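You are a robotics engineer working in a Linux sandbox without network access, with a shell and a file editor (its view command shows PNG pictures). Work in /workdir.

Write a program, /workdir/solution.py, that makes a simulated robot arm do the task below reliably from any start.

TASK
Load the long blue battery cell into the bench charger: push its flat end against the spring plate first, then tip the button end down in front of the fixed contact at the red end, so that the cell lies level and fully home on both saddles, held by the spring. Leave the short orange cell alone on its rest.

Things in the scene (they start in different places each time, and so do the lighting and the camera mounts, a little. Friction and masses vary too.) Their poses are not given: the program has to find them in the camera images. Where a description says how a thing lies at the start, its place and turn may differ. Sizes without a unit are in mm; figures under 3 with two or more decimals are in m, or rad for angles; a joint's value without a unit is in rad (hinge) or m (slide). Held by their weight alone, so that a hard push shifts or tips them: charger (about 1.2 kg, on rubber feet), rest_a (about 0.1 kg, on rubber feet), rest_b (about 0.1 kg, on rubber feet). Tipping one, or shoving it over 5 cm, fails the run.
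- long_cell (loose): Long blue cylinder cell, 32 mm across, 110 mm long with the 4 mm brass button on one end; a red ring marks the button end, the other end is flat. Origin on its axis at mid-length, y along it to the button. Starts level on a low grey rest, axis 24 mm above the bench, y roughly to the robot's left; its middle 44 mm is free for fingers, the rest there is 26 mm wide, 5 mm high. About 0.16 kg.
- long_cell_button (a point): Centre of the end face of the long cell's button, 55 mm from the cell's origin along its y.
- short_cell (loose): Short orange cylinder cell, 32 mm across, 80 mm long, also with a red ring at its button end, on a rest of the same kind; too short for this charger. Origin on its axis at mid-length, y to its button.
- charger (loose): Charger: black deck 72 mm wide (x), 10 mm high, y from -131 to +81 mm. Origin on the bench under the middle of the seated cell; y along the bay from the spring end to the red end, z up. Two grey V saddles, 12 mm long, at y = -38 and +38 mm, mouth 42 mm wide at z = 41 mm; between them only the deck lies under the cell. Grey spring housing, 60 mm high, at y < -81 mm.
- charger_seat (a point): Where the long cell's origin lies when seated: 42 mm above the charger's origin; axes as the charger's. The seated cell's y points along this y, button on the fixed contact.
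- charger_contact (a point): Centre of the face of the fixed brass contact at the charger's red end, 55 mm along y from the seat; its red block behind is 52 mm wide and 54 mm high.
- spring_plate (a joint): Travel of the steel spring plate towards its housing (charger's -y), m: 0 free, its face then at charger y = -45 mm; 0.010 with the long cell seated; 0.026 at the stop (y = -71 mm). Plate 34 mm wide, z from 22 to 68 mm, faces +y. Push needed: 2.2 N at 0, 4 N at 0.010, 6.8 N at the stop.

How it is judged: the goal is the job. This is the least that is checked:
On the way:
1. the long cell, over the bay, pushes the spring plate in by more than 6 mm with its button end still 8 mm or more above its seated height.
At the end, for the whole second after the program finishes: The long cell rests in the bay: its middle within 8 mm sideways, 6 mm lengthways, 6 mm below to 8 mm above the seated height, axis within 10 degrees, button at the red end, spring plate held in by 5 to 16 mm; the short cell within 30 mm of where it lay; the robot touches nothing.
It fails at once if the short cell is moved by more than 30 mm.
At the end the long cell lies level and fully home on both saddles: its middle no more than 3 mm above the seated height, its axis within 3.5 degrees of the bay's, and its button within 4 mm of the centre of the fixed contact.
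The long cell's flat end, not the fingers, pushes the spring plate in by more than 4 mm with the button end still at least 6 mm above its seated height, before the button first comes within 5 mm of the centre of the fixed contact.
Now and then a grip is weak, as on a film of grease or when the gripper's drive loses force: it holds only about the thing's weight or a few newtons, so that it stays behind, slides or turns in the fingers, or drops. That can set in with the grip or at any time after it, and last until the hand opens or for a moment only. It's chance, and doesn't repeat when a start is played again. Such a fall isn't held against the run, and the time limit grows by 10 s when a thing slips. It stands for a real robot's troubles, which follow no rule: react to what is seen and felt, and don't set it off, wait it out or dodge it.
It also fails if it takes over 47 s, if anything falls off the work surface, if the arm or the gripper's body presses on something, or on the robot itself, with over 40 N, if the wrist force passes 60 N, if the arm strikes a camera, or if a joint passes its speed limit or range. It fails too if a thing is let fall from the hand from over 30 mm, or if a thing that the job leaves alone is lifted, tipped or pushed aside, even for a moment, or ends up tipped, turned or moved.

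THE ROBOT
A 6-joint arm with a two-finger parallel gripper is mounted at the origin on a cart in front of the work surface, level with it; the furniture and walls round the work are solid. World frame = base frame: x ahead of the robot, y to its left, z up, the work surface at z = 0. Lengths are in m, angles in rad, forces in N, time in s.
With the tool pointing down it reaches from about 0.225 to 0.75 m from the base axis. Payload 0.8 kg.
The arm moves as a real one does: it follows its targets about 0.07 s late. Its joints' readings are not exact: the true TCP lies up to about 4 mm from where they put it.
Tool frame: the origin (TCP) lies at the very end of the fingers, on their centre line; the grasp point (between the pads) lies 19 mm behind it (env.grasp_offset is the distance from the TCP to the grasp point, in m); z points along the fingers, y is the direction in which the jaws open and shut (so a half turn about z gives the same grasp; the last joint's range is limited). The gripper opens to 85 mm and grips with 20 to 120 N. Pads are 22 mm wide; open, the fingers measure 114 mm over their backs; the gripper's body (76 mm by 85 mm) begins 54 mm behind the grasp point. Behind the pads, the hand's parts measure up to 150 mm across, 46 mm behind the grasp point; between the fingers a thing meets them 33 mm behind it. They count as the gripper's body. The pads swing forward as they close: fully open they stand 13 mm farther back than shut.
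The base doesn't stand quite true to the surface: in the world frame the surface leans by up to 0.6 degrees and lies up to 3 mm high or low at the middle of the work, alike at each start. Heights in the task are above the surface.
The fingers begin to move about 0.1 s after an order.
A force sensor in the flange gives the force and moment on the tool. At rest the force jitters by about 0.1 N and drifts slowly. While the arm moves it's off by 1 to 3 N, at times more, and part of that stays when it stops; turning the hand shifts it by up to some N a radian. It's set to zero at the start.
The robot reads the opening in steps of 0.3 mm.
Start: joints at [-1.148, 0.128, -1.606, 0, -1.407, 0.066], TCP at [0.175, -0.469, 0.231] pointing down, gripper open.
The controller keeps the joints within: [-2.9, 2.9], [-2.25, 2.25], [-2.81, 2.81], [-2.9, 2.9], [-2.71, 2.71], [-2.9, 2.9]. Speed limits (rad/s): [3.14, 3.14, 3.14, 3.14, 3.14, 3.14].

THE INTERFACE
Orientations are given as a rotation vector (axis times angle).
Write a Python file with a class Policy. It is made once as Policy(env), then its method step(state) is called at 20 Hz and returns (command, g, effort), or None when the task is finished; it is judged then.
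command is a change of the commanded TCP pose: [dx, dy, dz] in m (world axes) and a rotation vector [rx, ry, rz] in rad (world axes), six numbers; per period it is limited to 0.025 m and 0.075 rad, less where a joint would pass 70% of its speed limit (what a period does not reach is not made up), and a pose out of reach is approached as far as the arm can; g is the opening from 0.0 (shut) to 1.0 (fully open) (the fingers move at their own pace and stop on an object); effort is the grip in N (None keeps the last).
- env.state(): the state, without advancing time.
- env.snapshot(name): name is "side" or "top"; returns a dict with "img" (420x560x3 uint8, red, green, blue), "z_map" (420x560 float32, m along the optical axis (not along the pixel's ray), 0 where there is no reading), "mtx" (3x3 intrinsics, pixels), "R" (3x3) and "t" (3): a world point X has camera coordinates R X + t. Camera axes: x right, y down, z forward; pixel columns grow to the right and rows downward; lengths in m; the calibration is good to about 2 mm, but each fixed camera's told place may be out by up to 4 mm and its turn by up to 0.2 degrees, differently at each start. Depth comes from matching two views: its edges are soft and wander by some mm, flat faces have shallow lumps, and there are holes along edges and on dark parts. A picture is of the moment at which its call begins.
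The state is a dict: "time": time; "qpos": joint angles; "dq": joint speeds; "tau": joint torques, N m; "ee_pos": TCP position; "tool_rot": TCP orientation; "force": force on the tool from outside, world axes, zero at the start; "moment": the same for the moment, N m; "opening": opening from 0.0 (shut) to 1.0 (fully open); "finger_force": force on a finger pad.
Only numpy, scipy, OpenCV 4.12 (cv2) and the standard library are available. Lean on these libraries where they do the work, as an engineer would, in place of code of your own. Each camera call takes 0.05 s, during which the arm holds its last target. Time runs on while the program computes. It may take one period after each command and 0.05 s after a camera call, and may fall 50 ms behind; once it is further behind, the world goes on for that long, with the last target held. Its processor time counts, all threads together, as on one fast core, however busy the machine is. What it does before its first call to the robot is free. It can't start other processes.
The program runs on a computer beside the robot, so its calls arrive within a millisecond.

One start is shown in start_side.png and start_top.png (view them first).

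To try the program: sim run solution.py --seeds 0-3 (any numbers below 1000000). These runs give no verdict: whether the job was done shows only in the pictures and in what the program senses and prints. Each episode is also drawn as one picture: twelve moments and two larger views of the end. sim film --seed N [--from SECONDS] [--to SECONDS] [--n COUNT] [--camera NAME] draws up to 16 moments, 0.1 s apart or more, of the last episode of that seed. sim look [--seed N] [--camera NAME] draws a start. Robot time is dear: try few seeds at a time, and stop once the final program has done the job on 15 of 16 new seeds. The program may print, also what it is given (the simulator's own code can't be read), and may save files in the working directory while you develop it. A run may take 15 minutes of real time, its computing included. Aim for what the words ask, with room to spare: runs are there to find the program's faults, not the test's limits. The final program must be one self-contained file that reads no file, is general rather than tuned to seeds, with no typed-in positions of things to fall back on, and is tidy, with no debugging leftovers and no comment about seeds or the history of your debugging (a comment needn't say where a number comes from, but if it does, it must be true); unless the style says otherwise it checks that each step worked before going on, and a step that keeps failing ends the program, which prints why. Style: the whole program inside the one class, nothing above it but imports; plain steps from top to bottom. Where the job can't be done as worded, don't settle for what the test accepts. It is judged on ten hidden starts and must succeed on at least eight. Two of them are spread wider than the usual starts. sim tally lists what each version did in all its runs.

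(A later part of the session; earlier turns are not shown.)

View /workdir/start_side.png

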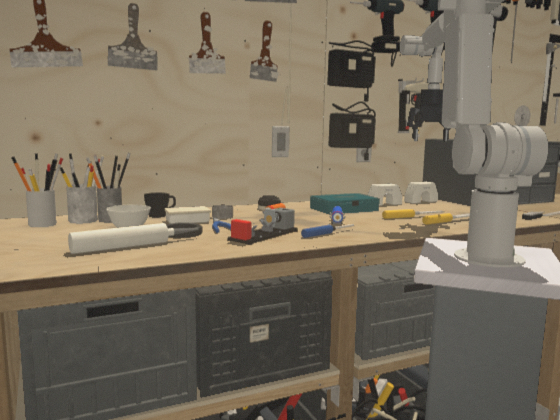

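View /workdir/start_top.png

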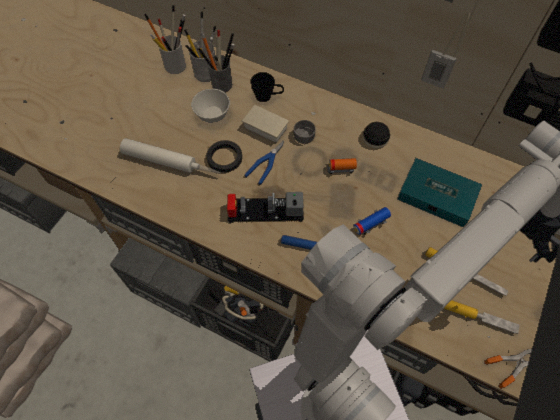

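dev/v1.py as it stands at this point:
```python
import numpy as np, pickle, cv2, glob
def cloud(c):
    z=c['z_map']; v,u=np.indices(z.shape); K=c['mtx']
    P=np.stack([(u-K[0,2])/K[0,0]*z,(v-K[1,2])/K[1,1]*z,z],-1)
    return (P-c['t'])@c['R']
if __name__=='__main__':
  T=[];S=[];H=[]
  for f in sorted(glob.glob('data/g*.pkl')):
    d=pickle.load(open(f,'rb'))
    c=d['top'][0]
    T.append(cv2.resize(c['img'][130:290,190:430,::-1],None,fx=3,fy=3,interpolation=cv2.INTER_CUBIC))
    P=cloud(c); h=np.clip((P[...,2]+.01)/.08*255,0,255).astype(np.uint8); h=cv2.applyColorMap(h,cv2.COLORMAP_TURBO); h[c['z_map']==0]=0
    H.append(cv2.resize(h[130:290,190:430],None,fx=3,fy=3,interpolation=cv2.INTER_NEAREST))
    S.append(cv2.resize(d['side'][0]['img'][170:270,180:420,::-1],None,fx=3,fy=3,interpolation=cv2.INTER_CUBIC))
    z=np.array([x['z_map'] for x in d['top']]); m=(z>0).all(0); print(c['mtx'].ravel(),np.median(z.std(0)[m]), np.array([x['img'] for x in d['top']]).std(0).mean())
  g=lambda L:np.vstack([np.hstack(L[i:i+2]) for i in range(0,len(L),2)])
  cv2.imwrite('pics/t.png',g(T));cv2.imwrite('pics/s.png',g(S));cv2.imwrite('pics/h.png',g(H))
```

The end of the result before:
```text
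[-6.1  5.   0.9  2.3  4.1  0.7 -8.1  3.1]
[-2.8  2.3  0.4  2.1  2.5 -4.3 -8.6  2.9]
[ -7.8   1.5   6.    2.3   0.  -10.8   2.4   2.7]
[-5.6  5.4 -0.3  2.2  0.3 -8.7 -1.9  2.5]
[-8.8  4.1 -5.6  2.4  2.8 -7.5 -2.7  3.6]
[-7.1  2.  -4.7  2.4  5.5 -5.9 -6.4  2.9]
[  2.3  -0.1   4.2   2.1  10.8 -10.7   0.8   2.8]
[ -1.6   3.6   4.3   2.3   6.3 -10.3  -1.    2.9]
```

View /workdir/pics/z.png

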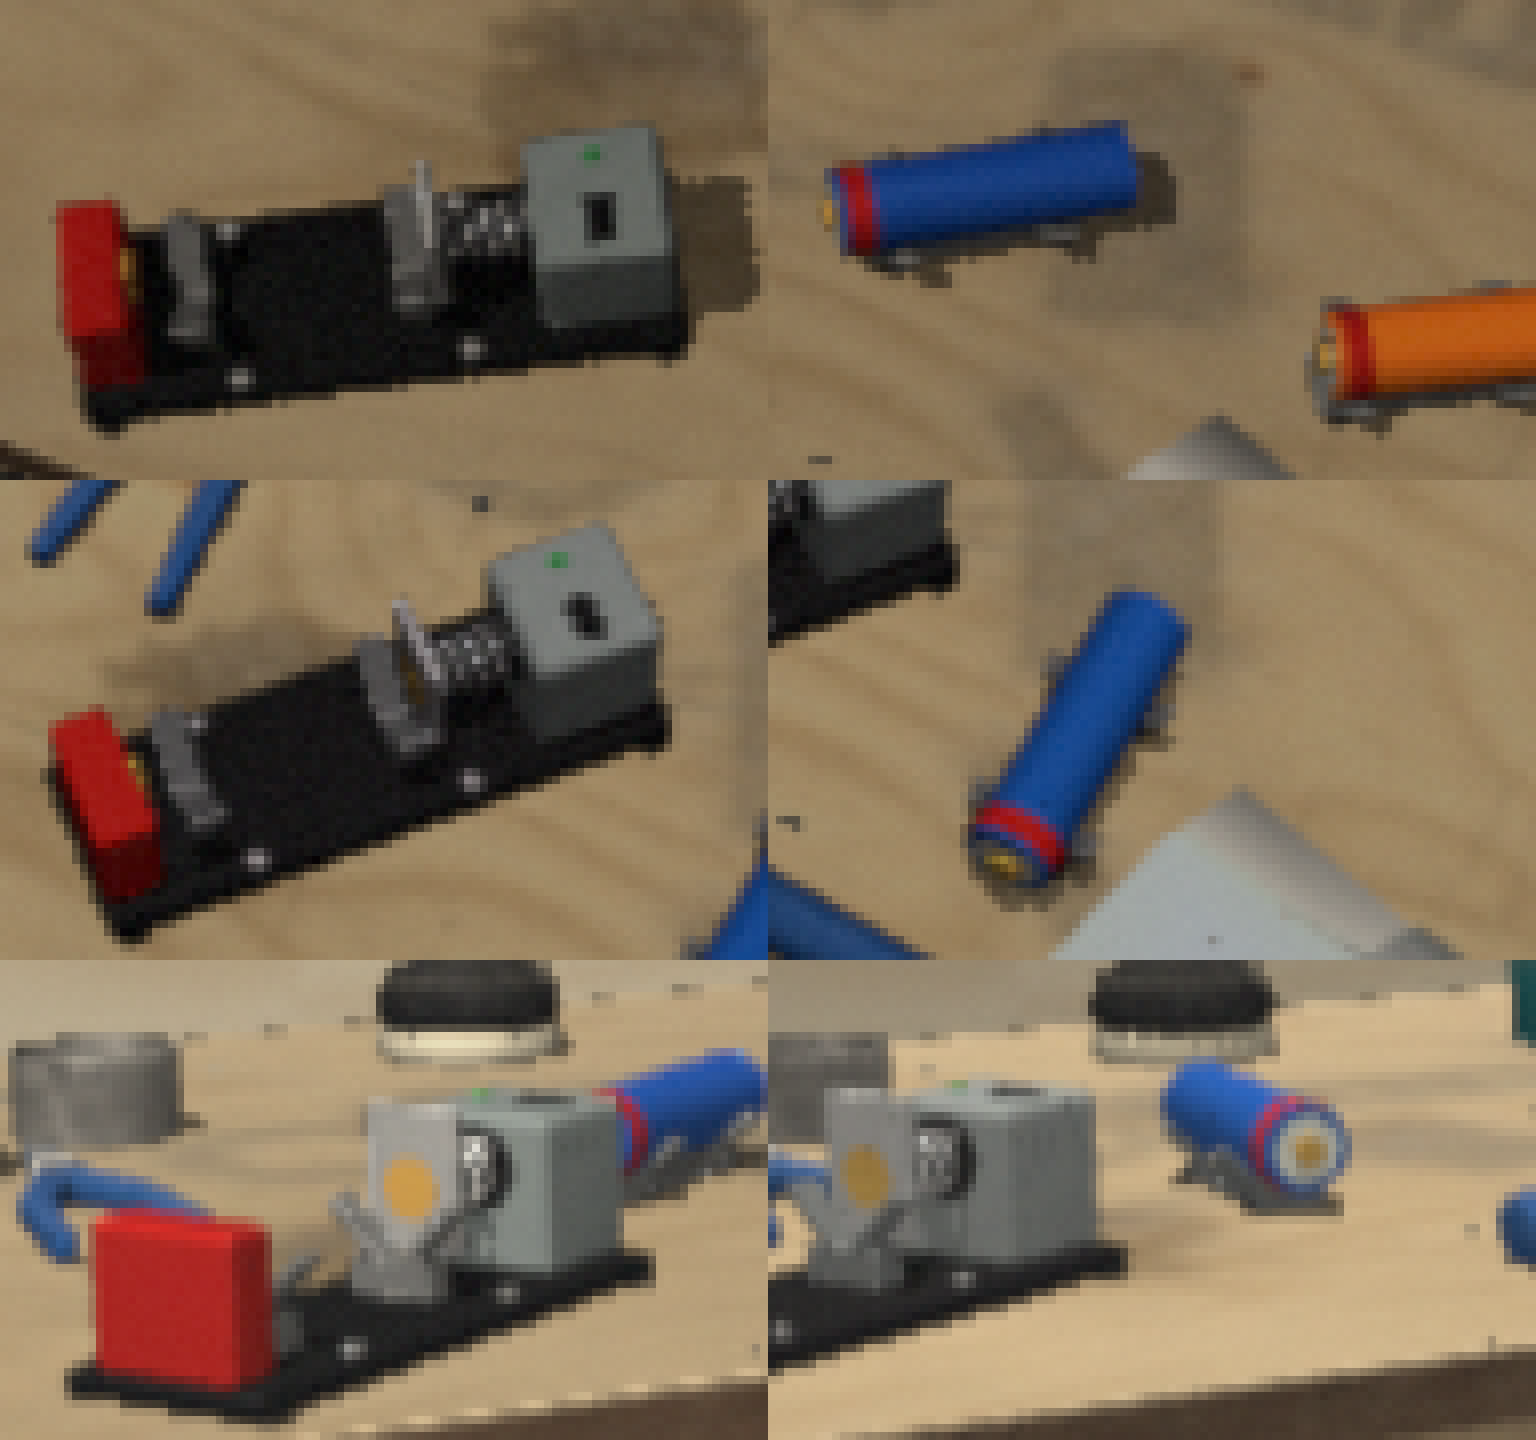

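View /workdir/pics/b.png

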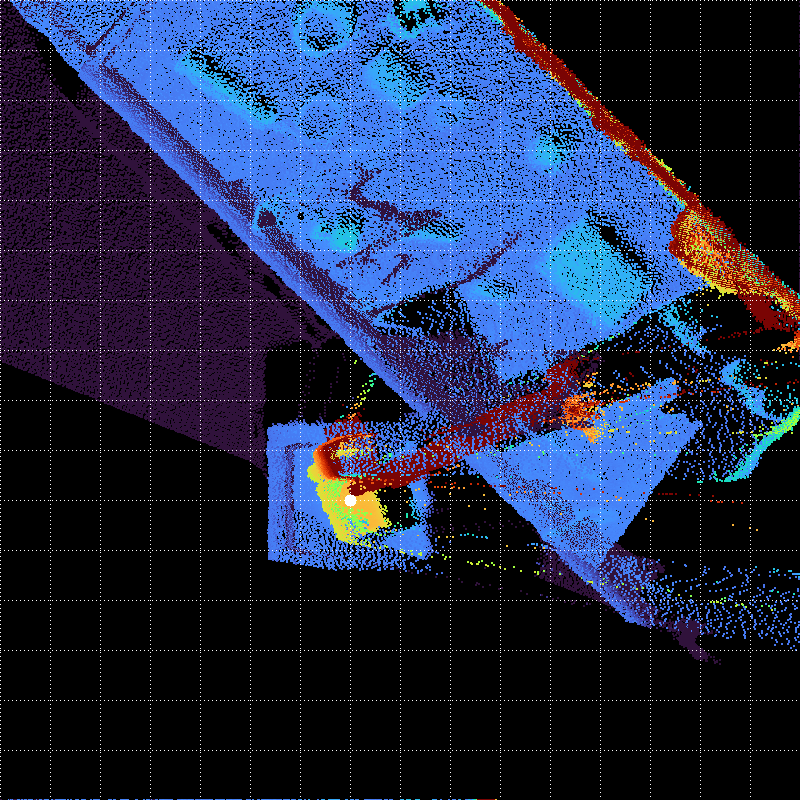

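```bash
cd /workdir; cat > dev/p1.py <<'E'
import numpy as np, pickle, cv2, glob, time
from scipy.optimize import least_squares
from scipy.spatial.transform import Rotation as Rot
from v1 import cloud
D=[pickle.load(open(f,'rb')) for f in sorted(glob.glob('data/g*.pkl'))]
def view(d,n):
    c=dict(d[n][0]); c['img']=np.mean([x['img'] for x in d[n][:2]],0).astype(np.float32)
    r,g,b=c['img'].transpose(2,0,1)
    c['blue']=(b-r-np.maximum(g-b,0)*2-np.maximum(2*g-b-r,0))/(b+r+20)
    c['red']=(r-g-np.maximum(g-b,0))/(r+g+20)
    c['wood']=(r-b)/(r+b+20)
    c['P']=cloud(c); return c
if __name__=='__main__':
  rows=[]
  for k in (0,4,6,7):
    o=[]
    for n,sl in(('top',np.s_[150:250,190:430]),('side',np.s_[170:270,180:420])):
        c=view(D[k],n)
        o.append(np.hstack([cv2.resize(cv2.applyColorMap(np.clip((c[m][sl]+.2)*255,0,255).astype(np.uint8),cv2.COLORMAP_TURBO),None,fx=2.5,fy=2.5,interpolation=0) for m in('blue','red','wood')]))
    rows+=o
  cv2.imwrite('pics/m.png',np.vstack(rows))
  for k in range(8):
    for n in ('top','side'):
      c=view(D[k],n); m=(abs(c['P'][...,2]-.03)<.04)&(abs(c['P'][...,0]-.5)<.2)&(abs(c['P'][...,1])<.3)
      print(k,n,[np.round(np.sort(c[q][m])[[-100,-20]],2) for q in('blue','red')],np.median(c['wood'][m]).round(2),np.median(c['img'][m],0),np.percentile(c['img'][m].sum(1)/3,1))
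E
python3 dev/p1.py
```

View /workdir/pics/m.png

```text
0 top [array([0.62, 0.68], dtype=float32), array([0.64, 0.69], dtype=float32)] 0.21 [136.  114.   84.5] 11.5
0 side [array([0.42, 0.53], dtype=float32), array([0.57, 0.59], dtype=float32)] 0.19 [176.  152.5 118. ] 27.0
1 top [array([0.64, 0.69], dtype=float32), array([0.63, 0.69], dtype=float32)] 0.2 [134.  113.5  85.5] 14.166667
1 side [array([0.4 , 0.55], dtype=float32), array([0.54, 0.57], dtype=float32)] 0.18 [167. 140. 123.] 29.833334
2 top [array([0.61, 0.68], dtype=float32), array([0.64, 0.69], dtype=float32)] 0.19 [135.5 115.   88.5] 22.333334
2 side [array([0.37, 0.4 ], dtype=float32), array([0.52, 0.54], dtype=float32)] 0.18 [214.  185.  142.5] 39.71
3 top [array([0.58, 0.63], dtype=float32), array([0.63, 0.69], dtype=float32)] 0.24 [139.  114.5  80.5] 14.333333
3 side [array([0.36, 0.39], dtype=float32), array([0.53, 0.55], dtype=float32)] 0.22 [208.5 174.5 128. ] 38.333332
4 top [array([0.43, 0.47], dtype=float32), array([0.61, 0.68], dtype=float32)] 0.23 [159.  131.   93.5] 14.833333
4 side [array([0.36, 0.39], dtype=float32), array([0.54, 0.57], dtype=float32)] 0.17 [242.5 219.5 163.5] 31.960001
5 top [array([0.65, 0.7 ], dtype=float32), array([0.64, 0.69], dtype=float32)] 0.21 [155.5 132.   98. ] 17.0
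5 side [array([0.32, 0.43], dtype=float32), array([0.38, 0.41], dtype=float32)] 0.2 [203.  173.  129.5] 47.333332
6 top [array([0.43, 0.46], dtype=float32), array([0.46, 0.5 ], dtype=float32)] 0.18 [127.5 109.   84. ] 31.0
6 side [array([0.48, 0.56], dtype=float32), array([0.55, 0.58], dtype=float32)] 0.18 [192.  165.5 130. ] 30.026667
7 top [array([0.66, 0.7 ], dtype=float32), array([0.62, 0.69], dtype=float32)] 0.2 [135.  114.5  86. ] 15.666667
7 side [array([0.35, 0.5 ], dtype=float32), array([0.45, 0.5 ], dtype=float32)] 0.14 [234.  214.5 170. ] 48.166668
```

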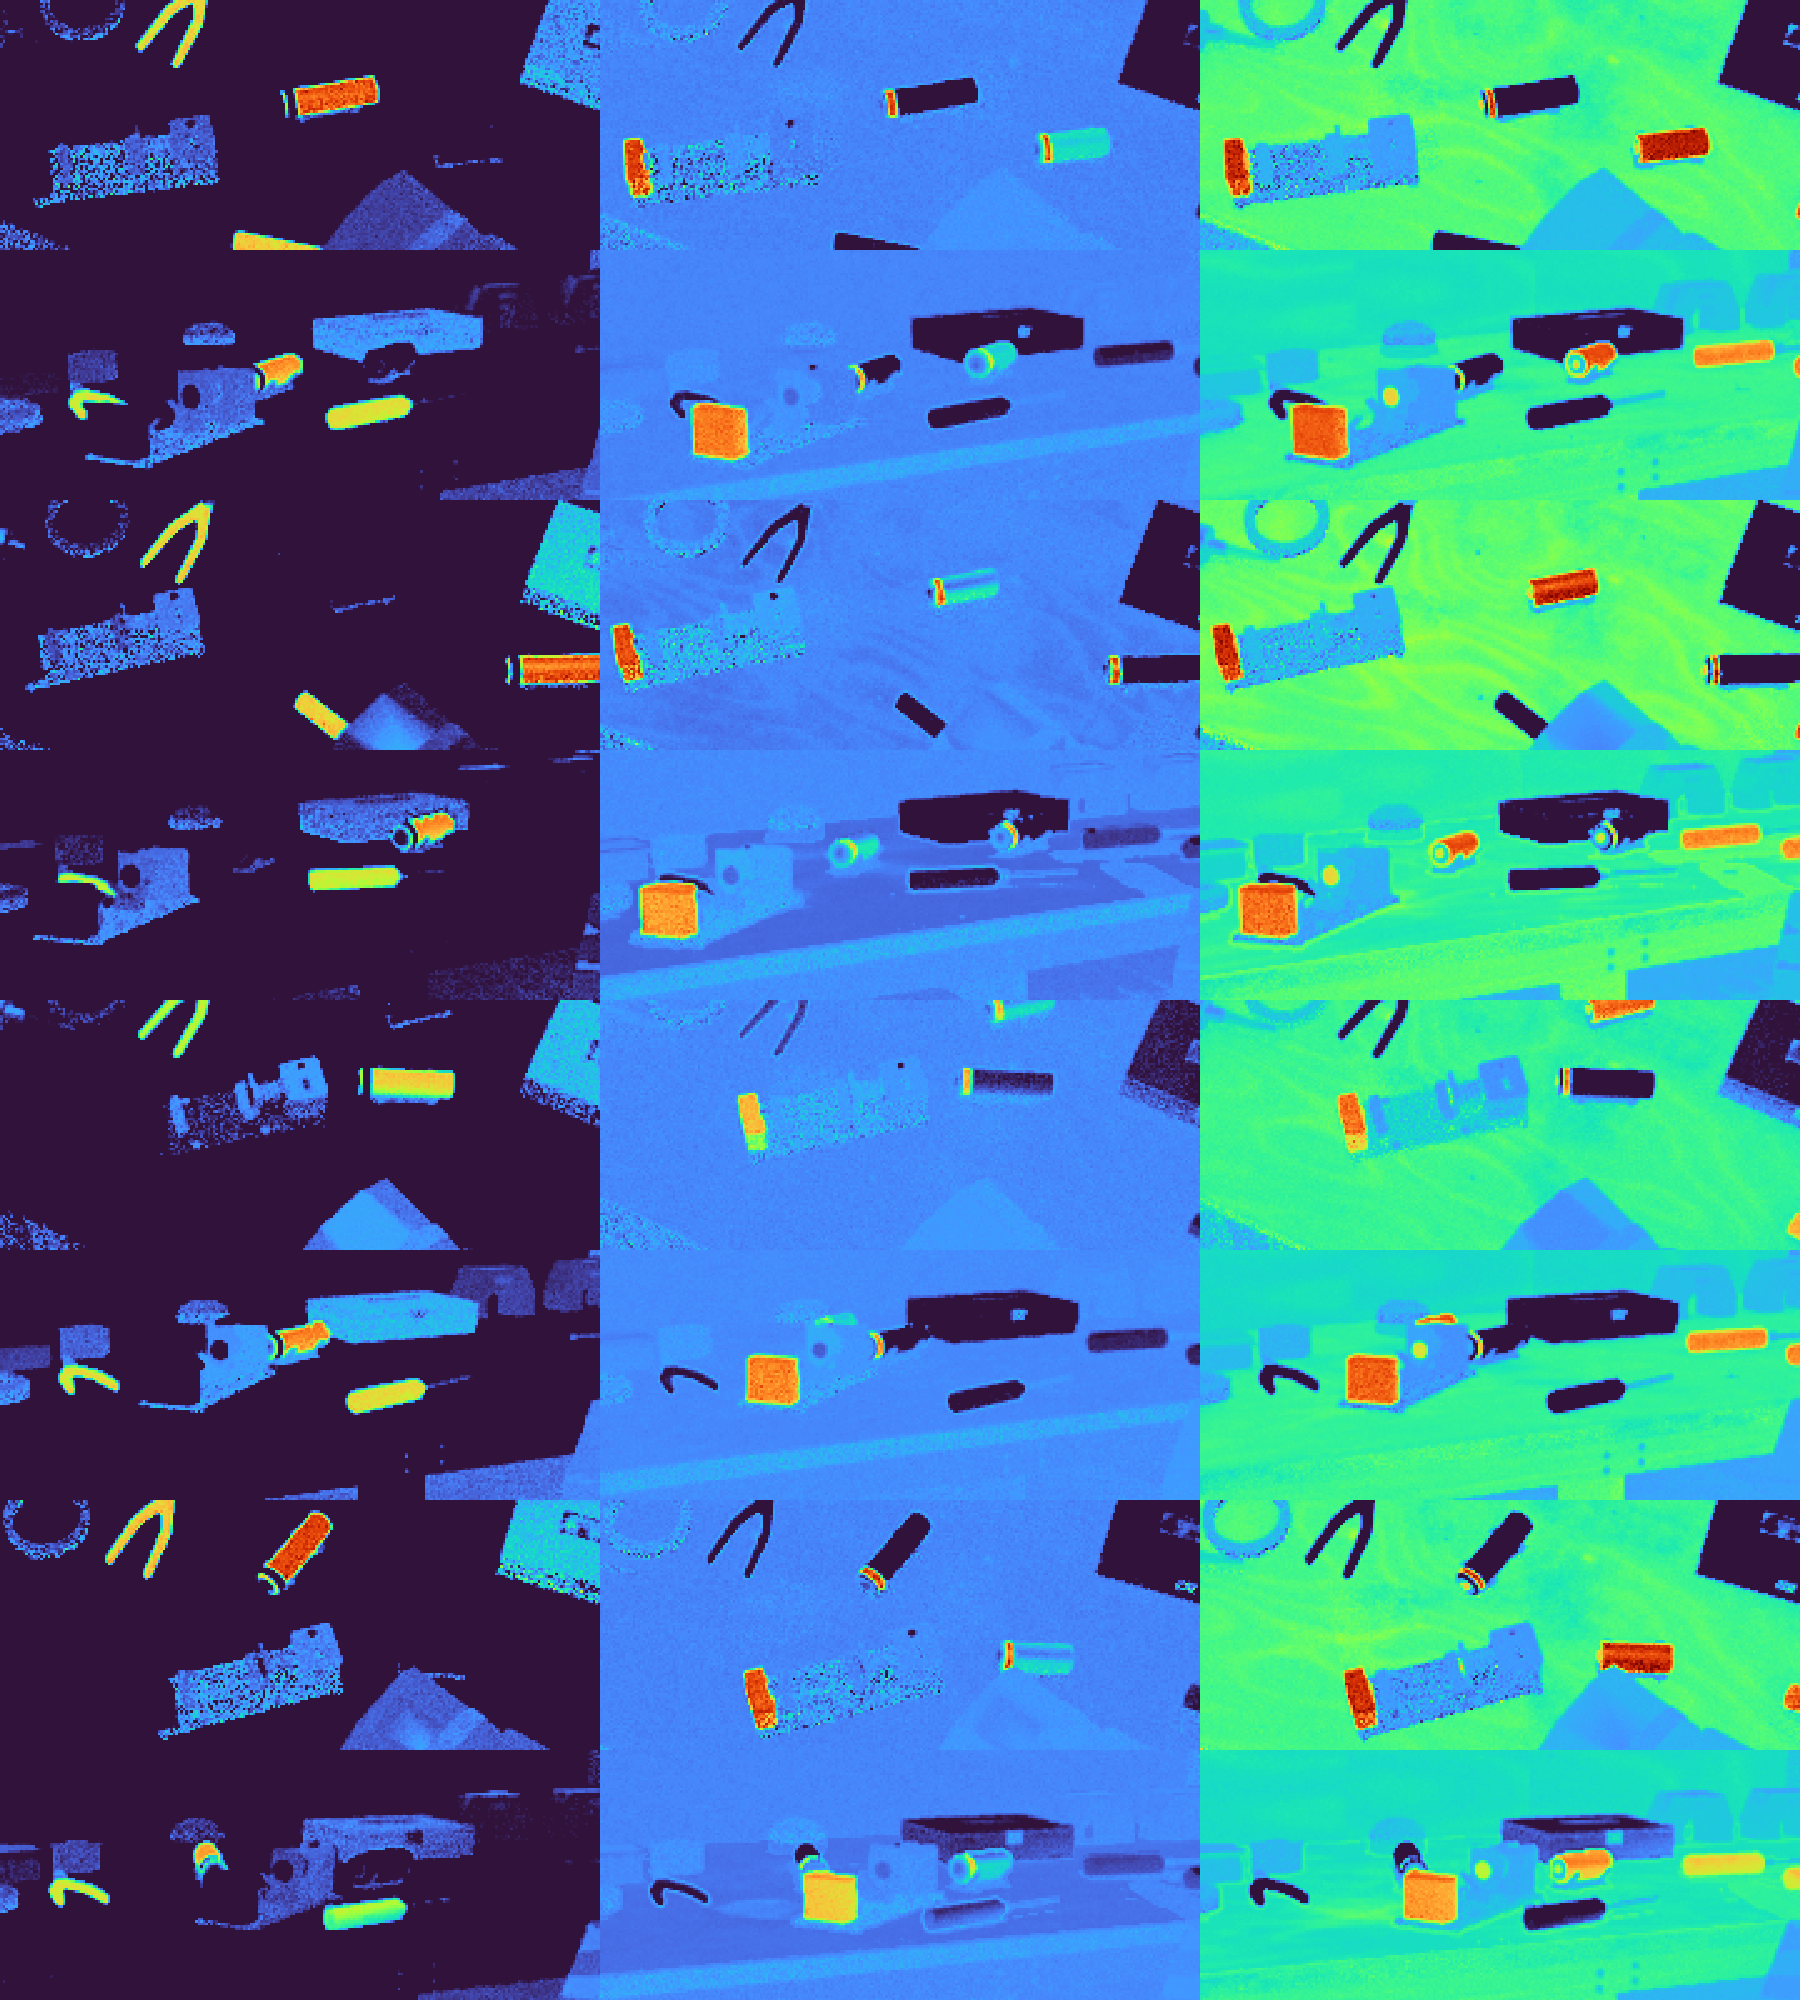

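```bash
cd /workdir; cat > dev/p2.py <<'E'
from p1 import *
from scipy import ndimage as ndi
import itertools
def proj(c,X):
    p=(X@c['R'].T+c['t'])@c['mtx'].T; return p[...,:2]/p[...,2:]
def sd(c,X,px):
    p=proj(c,X); h=p[cv2.convexHull(p.astype(np.float32),returnPoints=False)[:,0]]
    e=np.roll(h,-1,0)-h; n=np.c_[e[:,1],-e[:,0]]/np.hypot(*e.T)[:,None]
    return (px@n.T-(n*h).sum(1)).max(1)
def box(w,y0,y1,z0,z1): return np.array(list(itertools.product((-w/2,w/2),(y0,y1),(z0,z1))))/1000
def outline(c,mask):
    cs=cv2.findContours(mask.astype(np.uint8),cv2.RETR_EXTERNAL,cv2.CHAIN_APPROX_NONE)[0]
    p=np.vstack(cs)[:,0]; s=cv2.GaussianBlur(mask.astype(np.float32),(0,0),1.2)
    n=-np.stack([cv2.Sobel(s,-1,*k)[p[:,1],p[:,0]] for k in((1,0),(0,1))],1); n/=np.hypot(*n.T)[:,None]+1e-9
    st=np.linspace(-1.1,1.9,13); q=(p[:,None]+st[:,None]*n[:,None]).astype(np.float32)
    I=cv2.remap(c['img'],q,None,cv2.INTER_LINEAR); dI=I[:,:1]-I[:,-1:]
    a=np.clip(((I-I[:,-1:])*dI).sum(2)/((dI**2).sum(2)+1e-6),0,1)
    return p+n*(st[0]+np.trapezoid(a,st,axis=1))[:,None]
def plane(c):
    P=c['P'][::3,::3]; m=(abs(P[...,2])<.02)&(np.hypot(P[...,0],P[...,1])<.75)&(P[...,0]>.2)&(c['wood'][::3,::3]>.1); Q=P[m]
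    for it in range(4):
      A=np.c_[Q[:,:2],np.ones(len(Q))];k=np.linalg.lstsq(A,Q[:,2],rcond=None)[0];r=Q[:,2]-A@k;Q=Q[abs(r)<2.2*r.std()]
    return k
def frame(k,x,y,yaw):
    n=np.array([-k[0],-k[1],1]);n/=np.linalg.norm(n); R=Rot.from_rotvec(np.cross([0,0,1],n))*Rot.from_rotvec([0,0,yaw])
    return R.as_matrix(),np.array([x,y,k@[x,y,1]])
def parts(g): return [box(52,g[0],g[1],10,54),box(72,-131,81,g[4],10),box(g[2],g[3],-81,10,60)]
G=[58,77,52,-127,2]
S=[]
for d in D:
    c=view(d,'top');s=view(d,'side');k=plane(c);P=c['P'];h=P[...,2]-P[...,:2]@k[:2]-k[2]
    n,lab,stt,_=cv2.connectedComponentsWithStats(((c['red']>.27)&(h>-.01)&(h<.08)&(c['z_map']>0)&(np.hypot(P[...,0],P[...,1])<.8)).astype(np.uint8))
    best=(-1,)
    for i in np.flatnonzero(stt[:,4]>40)[1:]:
        m=lab==i; ctr=np.median(P[m&(h>np.median(h[m]))],0)
        for yaw in np.arange(0,6.28,.04):
            R,o=frame(k,*ctr[:2],yaw); o=o-R[:,1]*.067
            X=np.array([[x,y,.01] for x in(-.025,0,.025) for y in(-.015,0,.015)]+[[x,y,.06] for x in(-.02,0,.02) for y in(-.09,-.105,-.12)])@R.T+o
            u=np.clip(proj(c,X).round().astype(int),0,[559,419]); sc=np.mean((c['wood'][u[:,1],u[:,0]]<.1)*np.exp(-((P[u[:,1],u[:,0],2]-X[:,2])/.012)**2))
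            if sc>best[0]: best=(sc,i,o,yaw)
    sc,i,o,yaw=best; x=np.r_[o[:2],yaw]
    R,o=frame(k,*x)
    def near(c,X,r):
        m=np.zeros((420,560),np.uint8); cv2.fillConvexPoly(m,cv2.convexHull(proj(c,X).round().astype(np.int32)),1); return cv2.dilate(m,np.ones((2*r+1,)*2))>0
    red=outline(c,(c['red']>.27)&near(c,parts(G)[0]@R.T+o,3))
    roi=near(c,np.vstack(parts(G))@R.T+o,6)
    ch=c['img'][...,0]-c['img'][...,2]
    body=(ch<.3*np.median(ch[abs(h)<.005]))|(c['red']>.27)
    body=cv2.morphologyEx((body&roi).astype(np.uint8),cv2.MORPH_CLOSE,np.ones((3,3)))>0
    out=outline(c,body)
    sred=outline(s,(s['red']>.27)&near(s,parts(G)[0]@R.T+o,8))
    S.append((c,s,k,red,out,sred,np.r_[x,0,0,0],sc))
def res(x,g,c,s,k,red,out,sred):
    R,o=frame(k,*x[:3]); pp=[p@R.T+o for p in parts(g)]
    return np.r_[sd(c,pp[0],red),np.min([sd(c,p,out) for p in pp],0),sd(s,pp[0]+x[3:],sred),x[3:]/.01]
X=[]
for a in S:
    t=time.process_time()
    r=least_squares(res,a[6],args=(G,*a[:6]),loss='soft_l1',f_scale=.5,x_scale=[.01,.01,.1,.01,.01,.01]); X.append(r.x)
    print(round(a[7],2),np.round(r.x*1000,1),np.round((r.x-a[6])[:3]*1000,1),np.median(abs(r.fun)).round(2),r.nfev,time.process_time()-t)
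r=least_squares(lambda z:np.concatenate([res(z[5+6*i:11+6*i],z[:5],*a[:6]) for i,a in enumerate(S)]),np.r_[G,np.ravel(X)],loss='cauchy',f_scale=.4,x_scale='jac')
print(r.x[:5],np.median(abs(r.fun)));print((r.x[5:].reshape(-1,6)*1000).round(1))
ims=[]
for i,a in enumerate(S):
    x=r.x[5+6*i:11+6*i];R,o=frame(a[2],*x[:3]); row=[]
    for c,pts,off in((a[0],np.r_[a[3],a[4]],0),(a[1],a[5],x[3:])):
        u0=(proj(c,o+[0,-.02,.03])-[50,28]).astype(int); im=cv2.resize(c['img'][u0[1]:u0[1]+56,u0[0]:u0[0]+100,::-1].astype(np.uint8),None,fx=8,fy=8,interpolation=0)
        f=lambda p:((p-u0+.5)*8).round().astype(np.int32)
        for p in parts(r.x[:5]): cv2.polylines(im,[cv2.convexHull(f(proj(c,p@R.T+o+off)))],True,(0,255,0))
        for p in f(pts): cv2.circle(im,tuple(map(int,p)),1,(255,255,0),-1)
        row.append(im)
    ims.append(np.hstack(row))
cv2.imwrite('pics/f.png',np.vstack([ims[i] for i in(0,3,6,7)]))
E
python3 dev/p2.py
```

View /workdir/pics/f.png

```text
0.8 [ 545.1  111.6 6048.8   10.8  -14.6  -12.7] [  6.3  -2.2 -31.2] 0.42 11 0.11697867399999984
0.84 [ 6.1730e+02  1.3130e+02  5.9926e+03  3.3000e+00 -4.3000e+00 -1.2100e+01] [ 1.  -2.3 32.6] 0.35 8 0.08664293799999978
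0.77 [485.9   8.   49.8   7.1 -10.2  -7.2] [3.7 0.1 9.8] 0.36 9 0.09975416900000011
0.8 [497.  -47.7 269.7   2.8  -1.6  -1. ] [ 6.4  0.9 29.7] 0.41 9 0.09014493000000012
0.86 [ 5.8930e+02  1.1160e+02  6.1573e+03  6.4000e+00 -1.1800e+01  4.0000e-01] [  8.   -1.3 -42.7] 0.39 7 0.07843521899999972
0.76 [ 551.2  -33.4 6273.8   17.2  -22.9   -7.7] [ 5.1  0.8 33.8] 0.37 12 0.13927746400000052
0.54 [544.3 -28.5 -76.4   4.   -8.2  -8.9] [ -2.9  -1.7 -76.4] 0.4 10 0.11468692099999966
0.78 [ 4.682e+02 -2.710e+01  6.120e+03  4.400e+00 -5.600e+00 -7.500e+00] [ 2.8 -3.1  0. ] 0.45 10 0.10196684099999942
[  57.9638871    77.95439741   50.32514421 -126.13615708    7.2412591 ] 0.21970137200108297
[[ 5.4390e+02  1.1100e+02  6.0382e+03  2.0100e+01 -3.3300e+01 -1.7700e+01]
 [ 6.1540e+02  1.3120e+02  5.9924e+03  1.3600e+01 -1.9300e+01 -1.5900e+01]
 [ 4.8460e+02  7.7000e+00  5.3200e+01  1.5200e+01 -2.7600e+01 -1.1300e+01]
 [ 4.9610e+02 -4.7900e+01  2.7000e+02  3.8000e+00 -1.5000e+00 -9.0000e-01]
 [ 5.8740e+02  1.1150e+02  6.1535e+03  2.2500e+01 -4.1000e+01 -7.5000e+00]
 [ 5.4950e+02 -3.3600e+01  6.2753e+03  3.0000e+01 -4.9600e+01 -1.4100e+01]
 [ 5.4250e+02 -2.8700e+01 -7.0600e+01  1.3000e+01 -2.5500e+01 -1.2700e+01]
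 [ 4.6670e+02 -2.7300e+01  6.1234e+03  1.5800e+01 -3.2800e+01 -1.3500e+01]]
```

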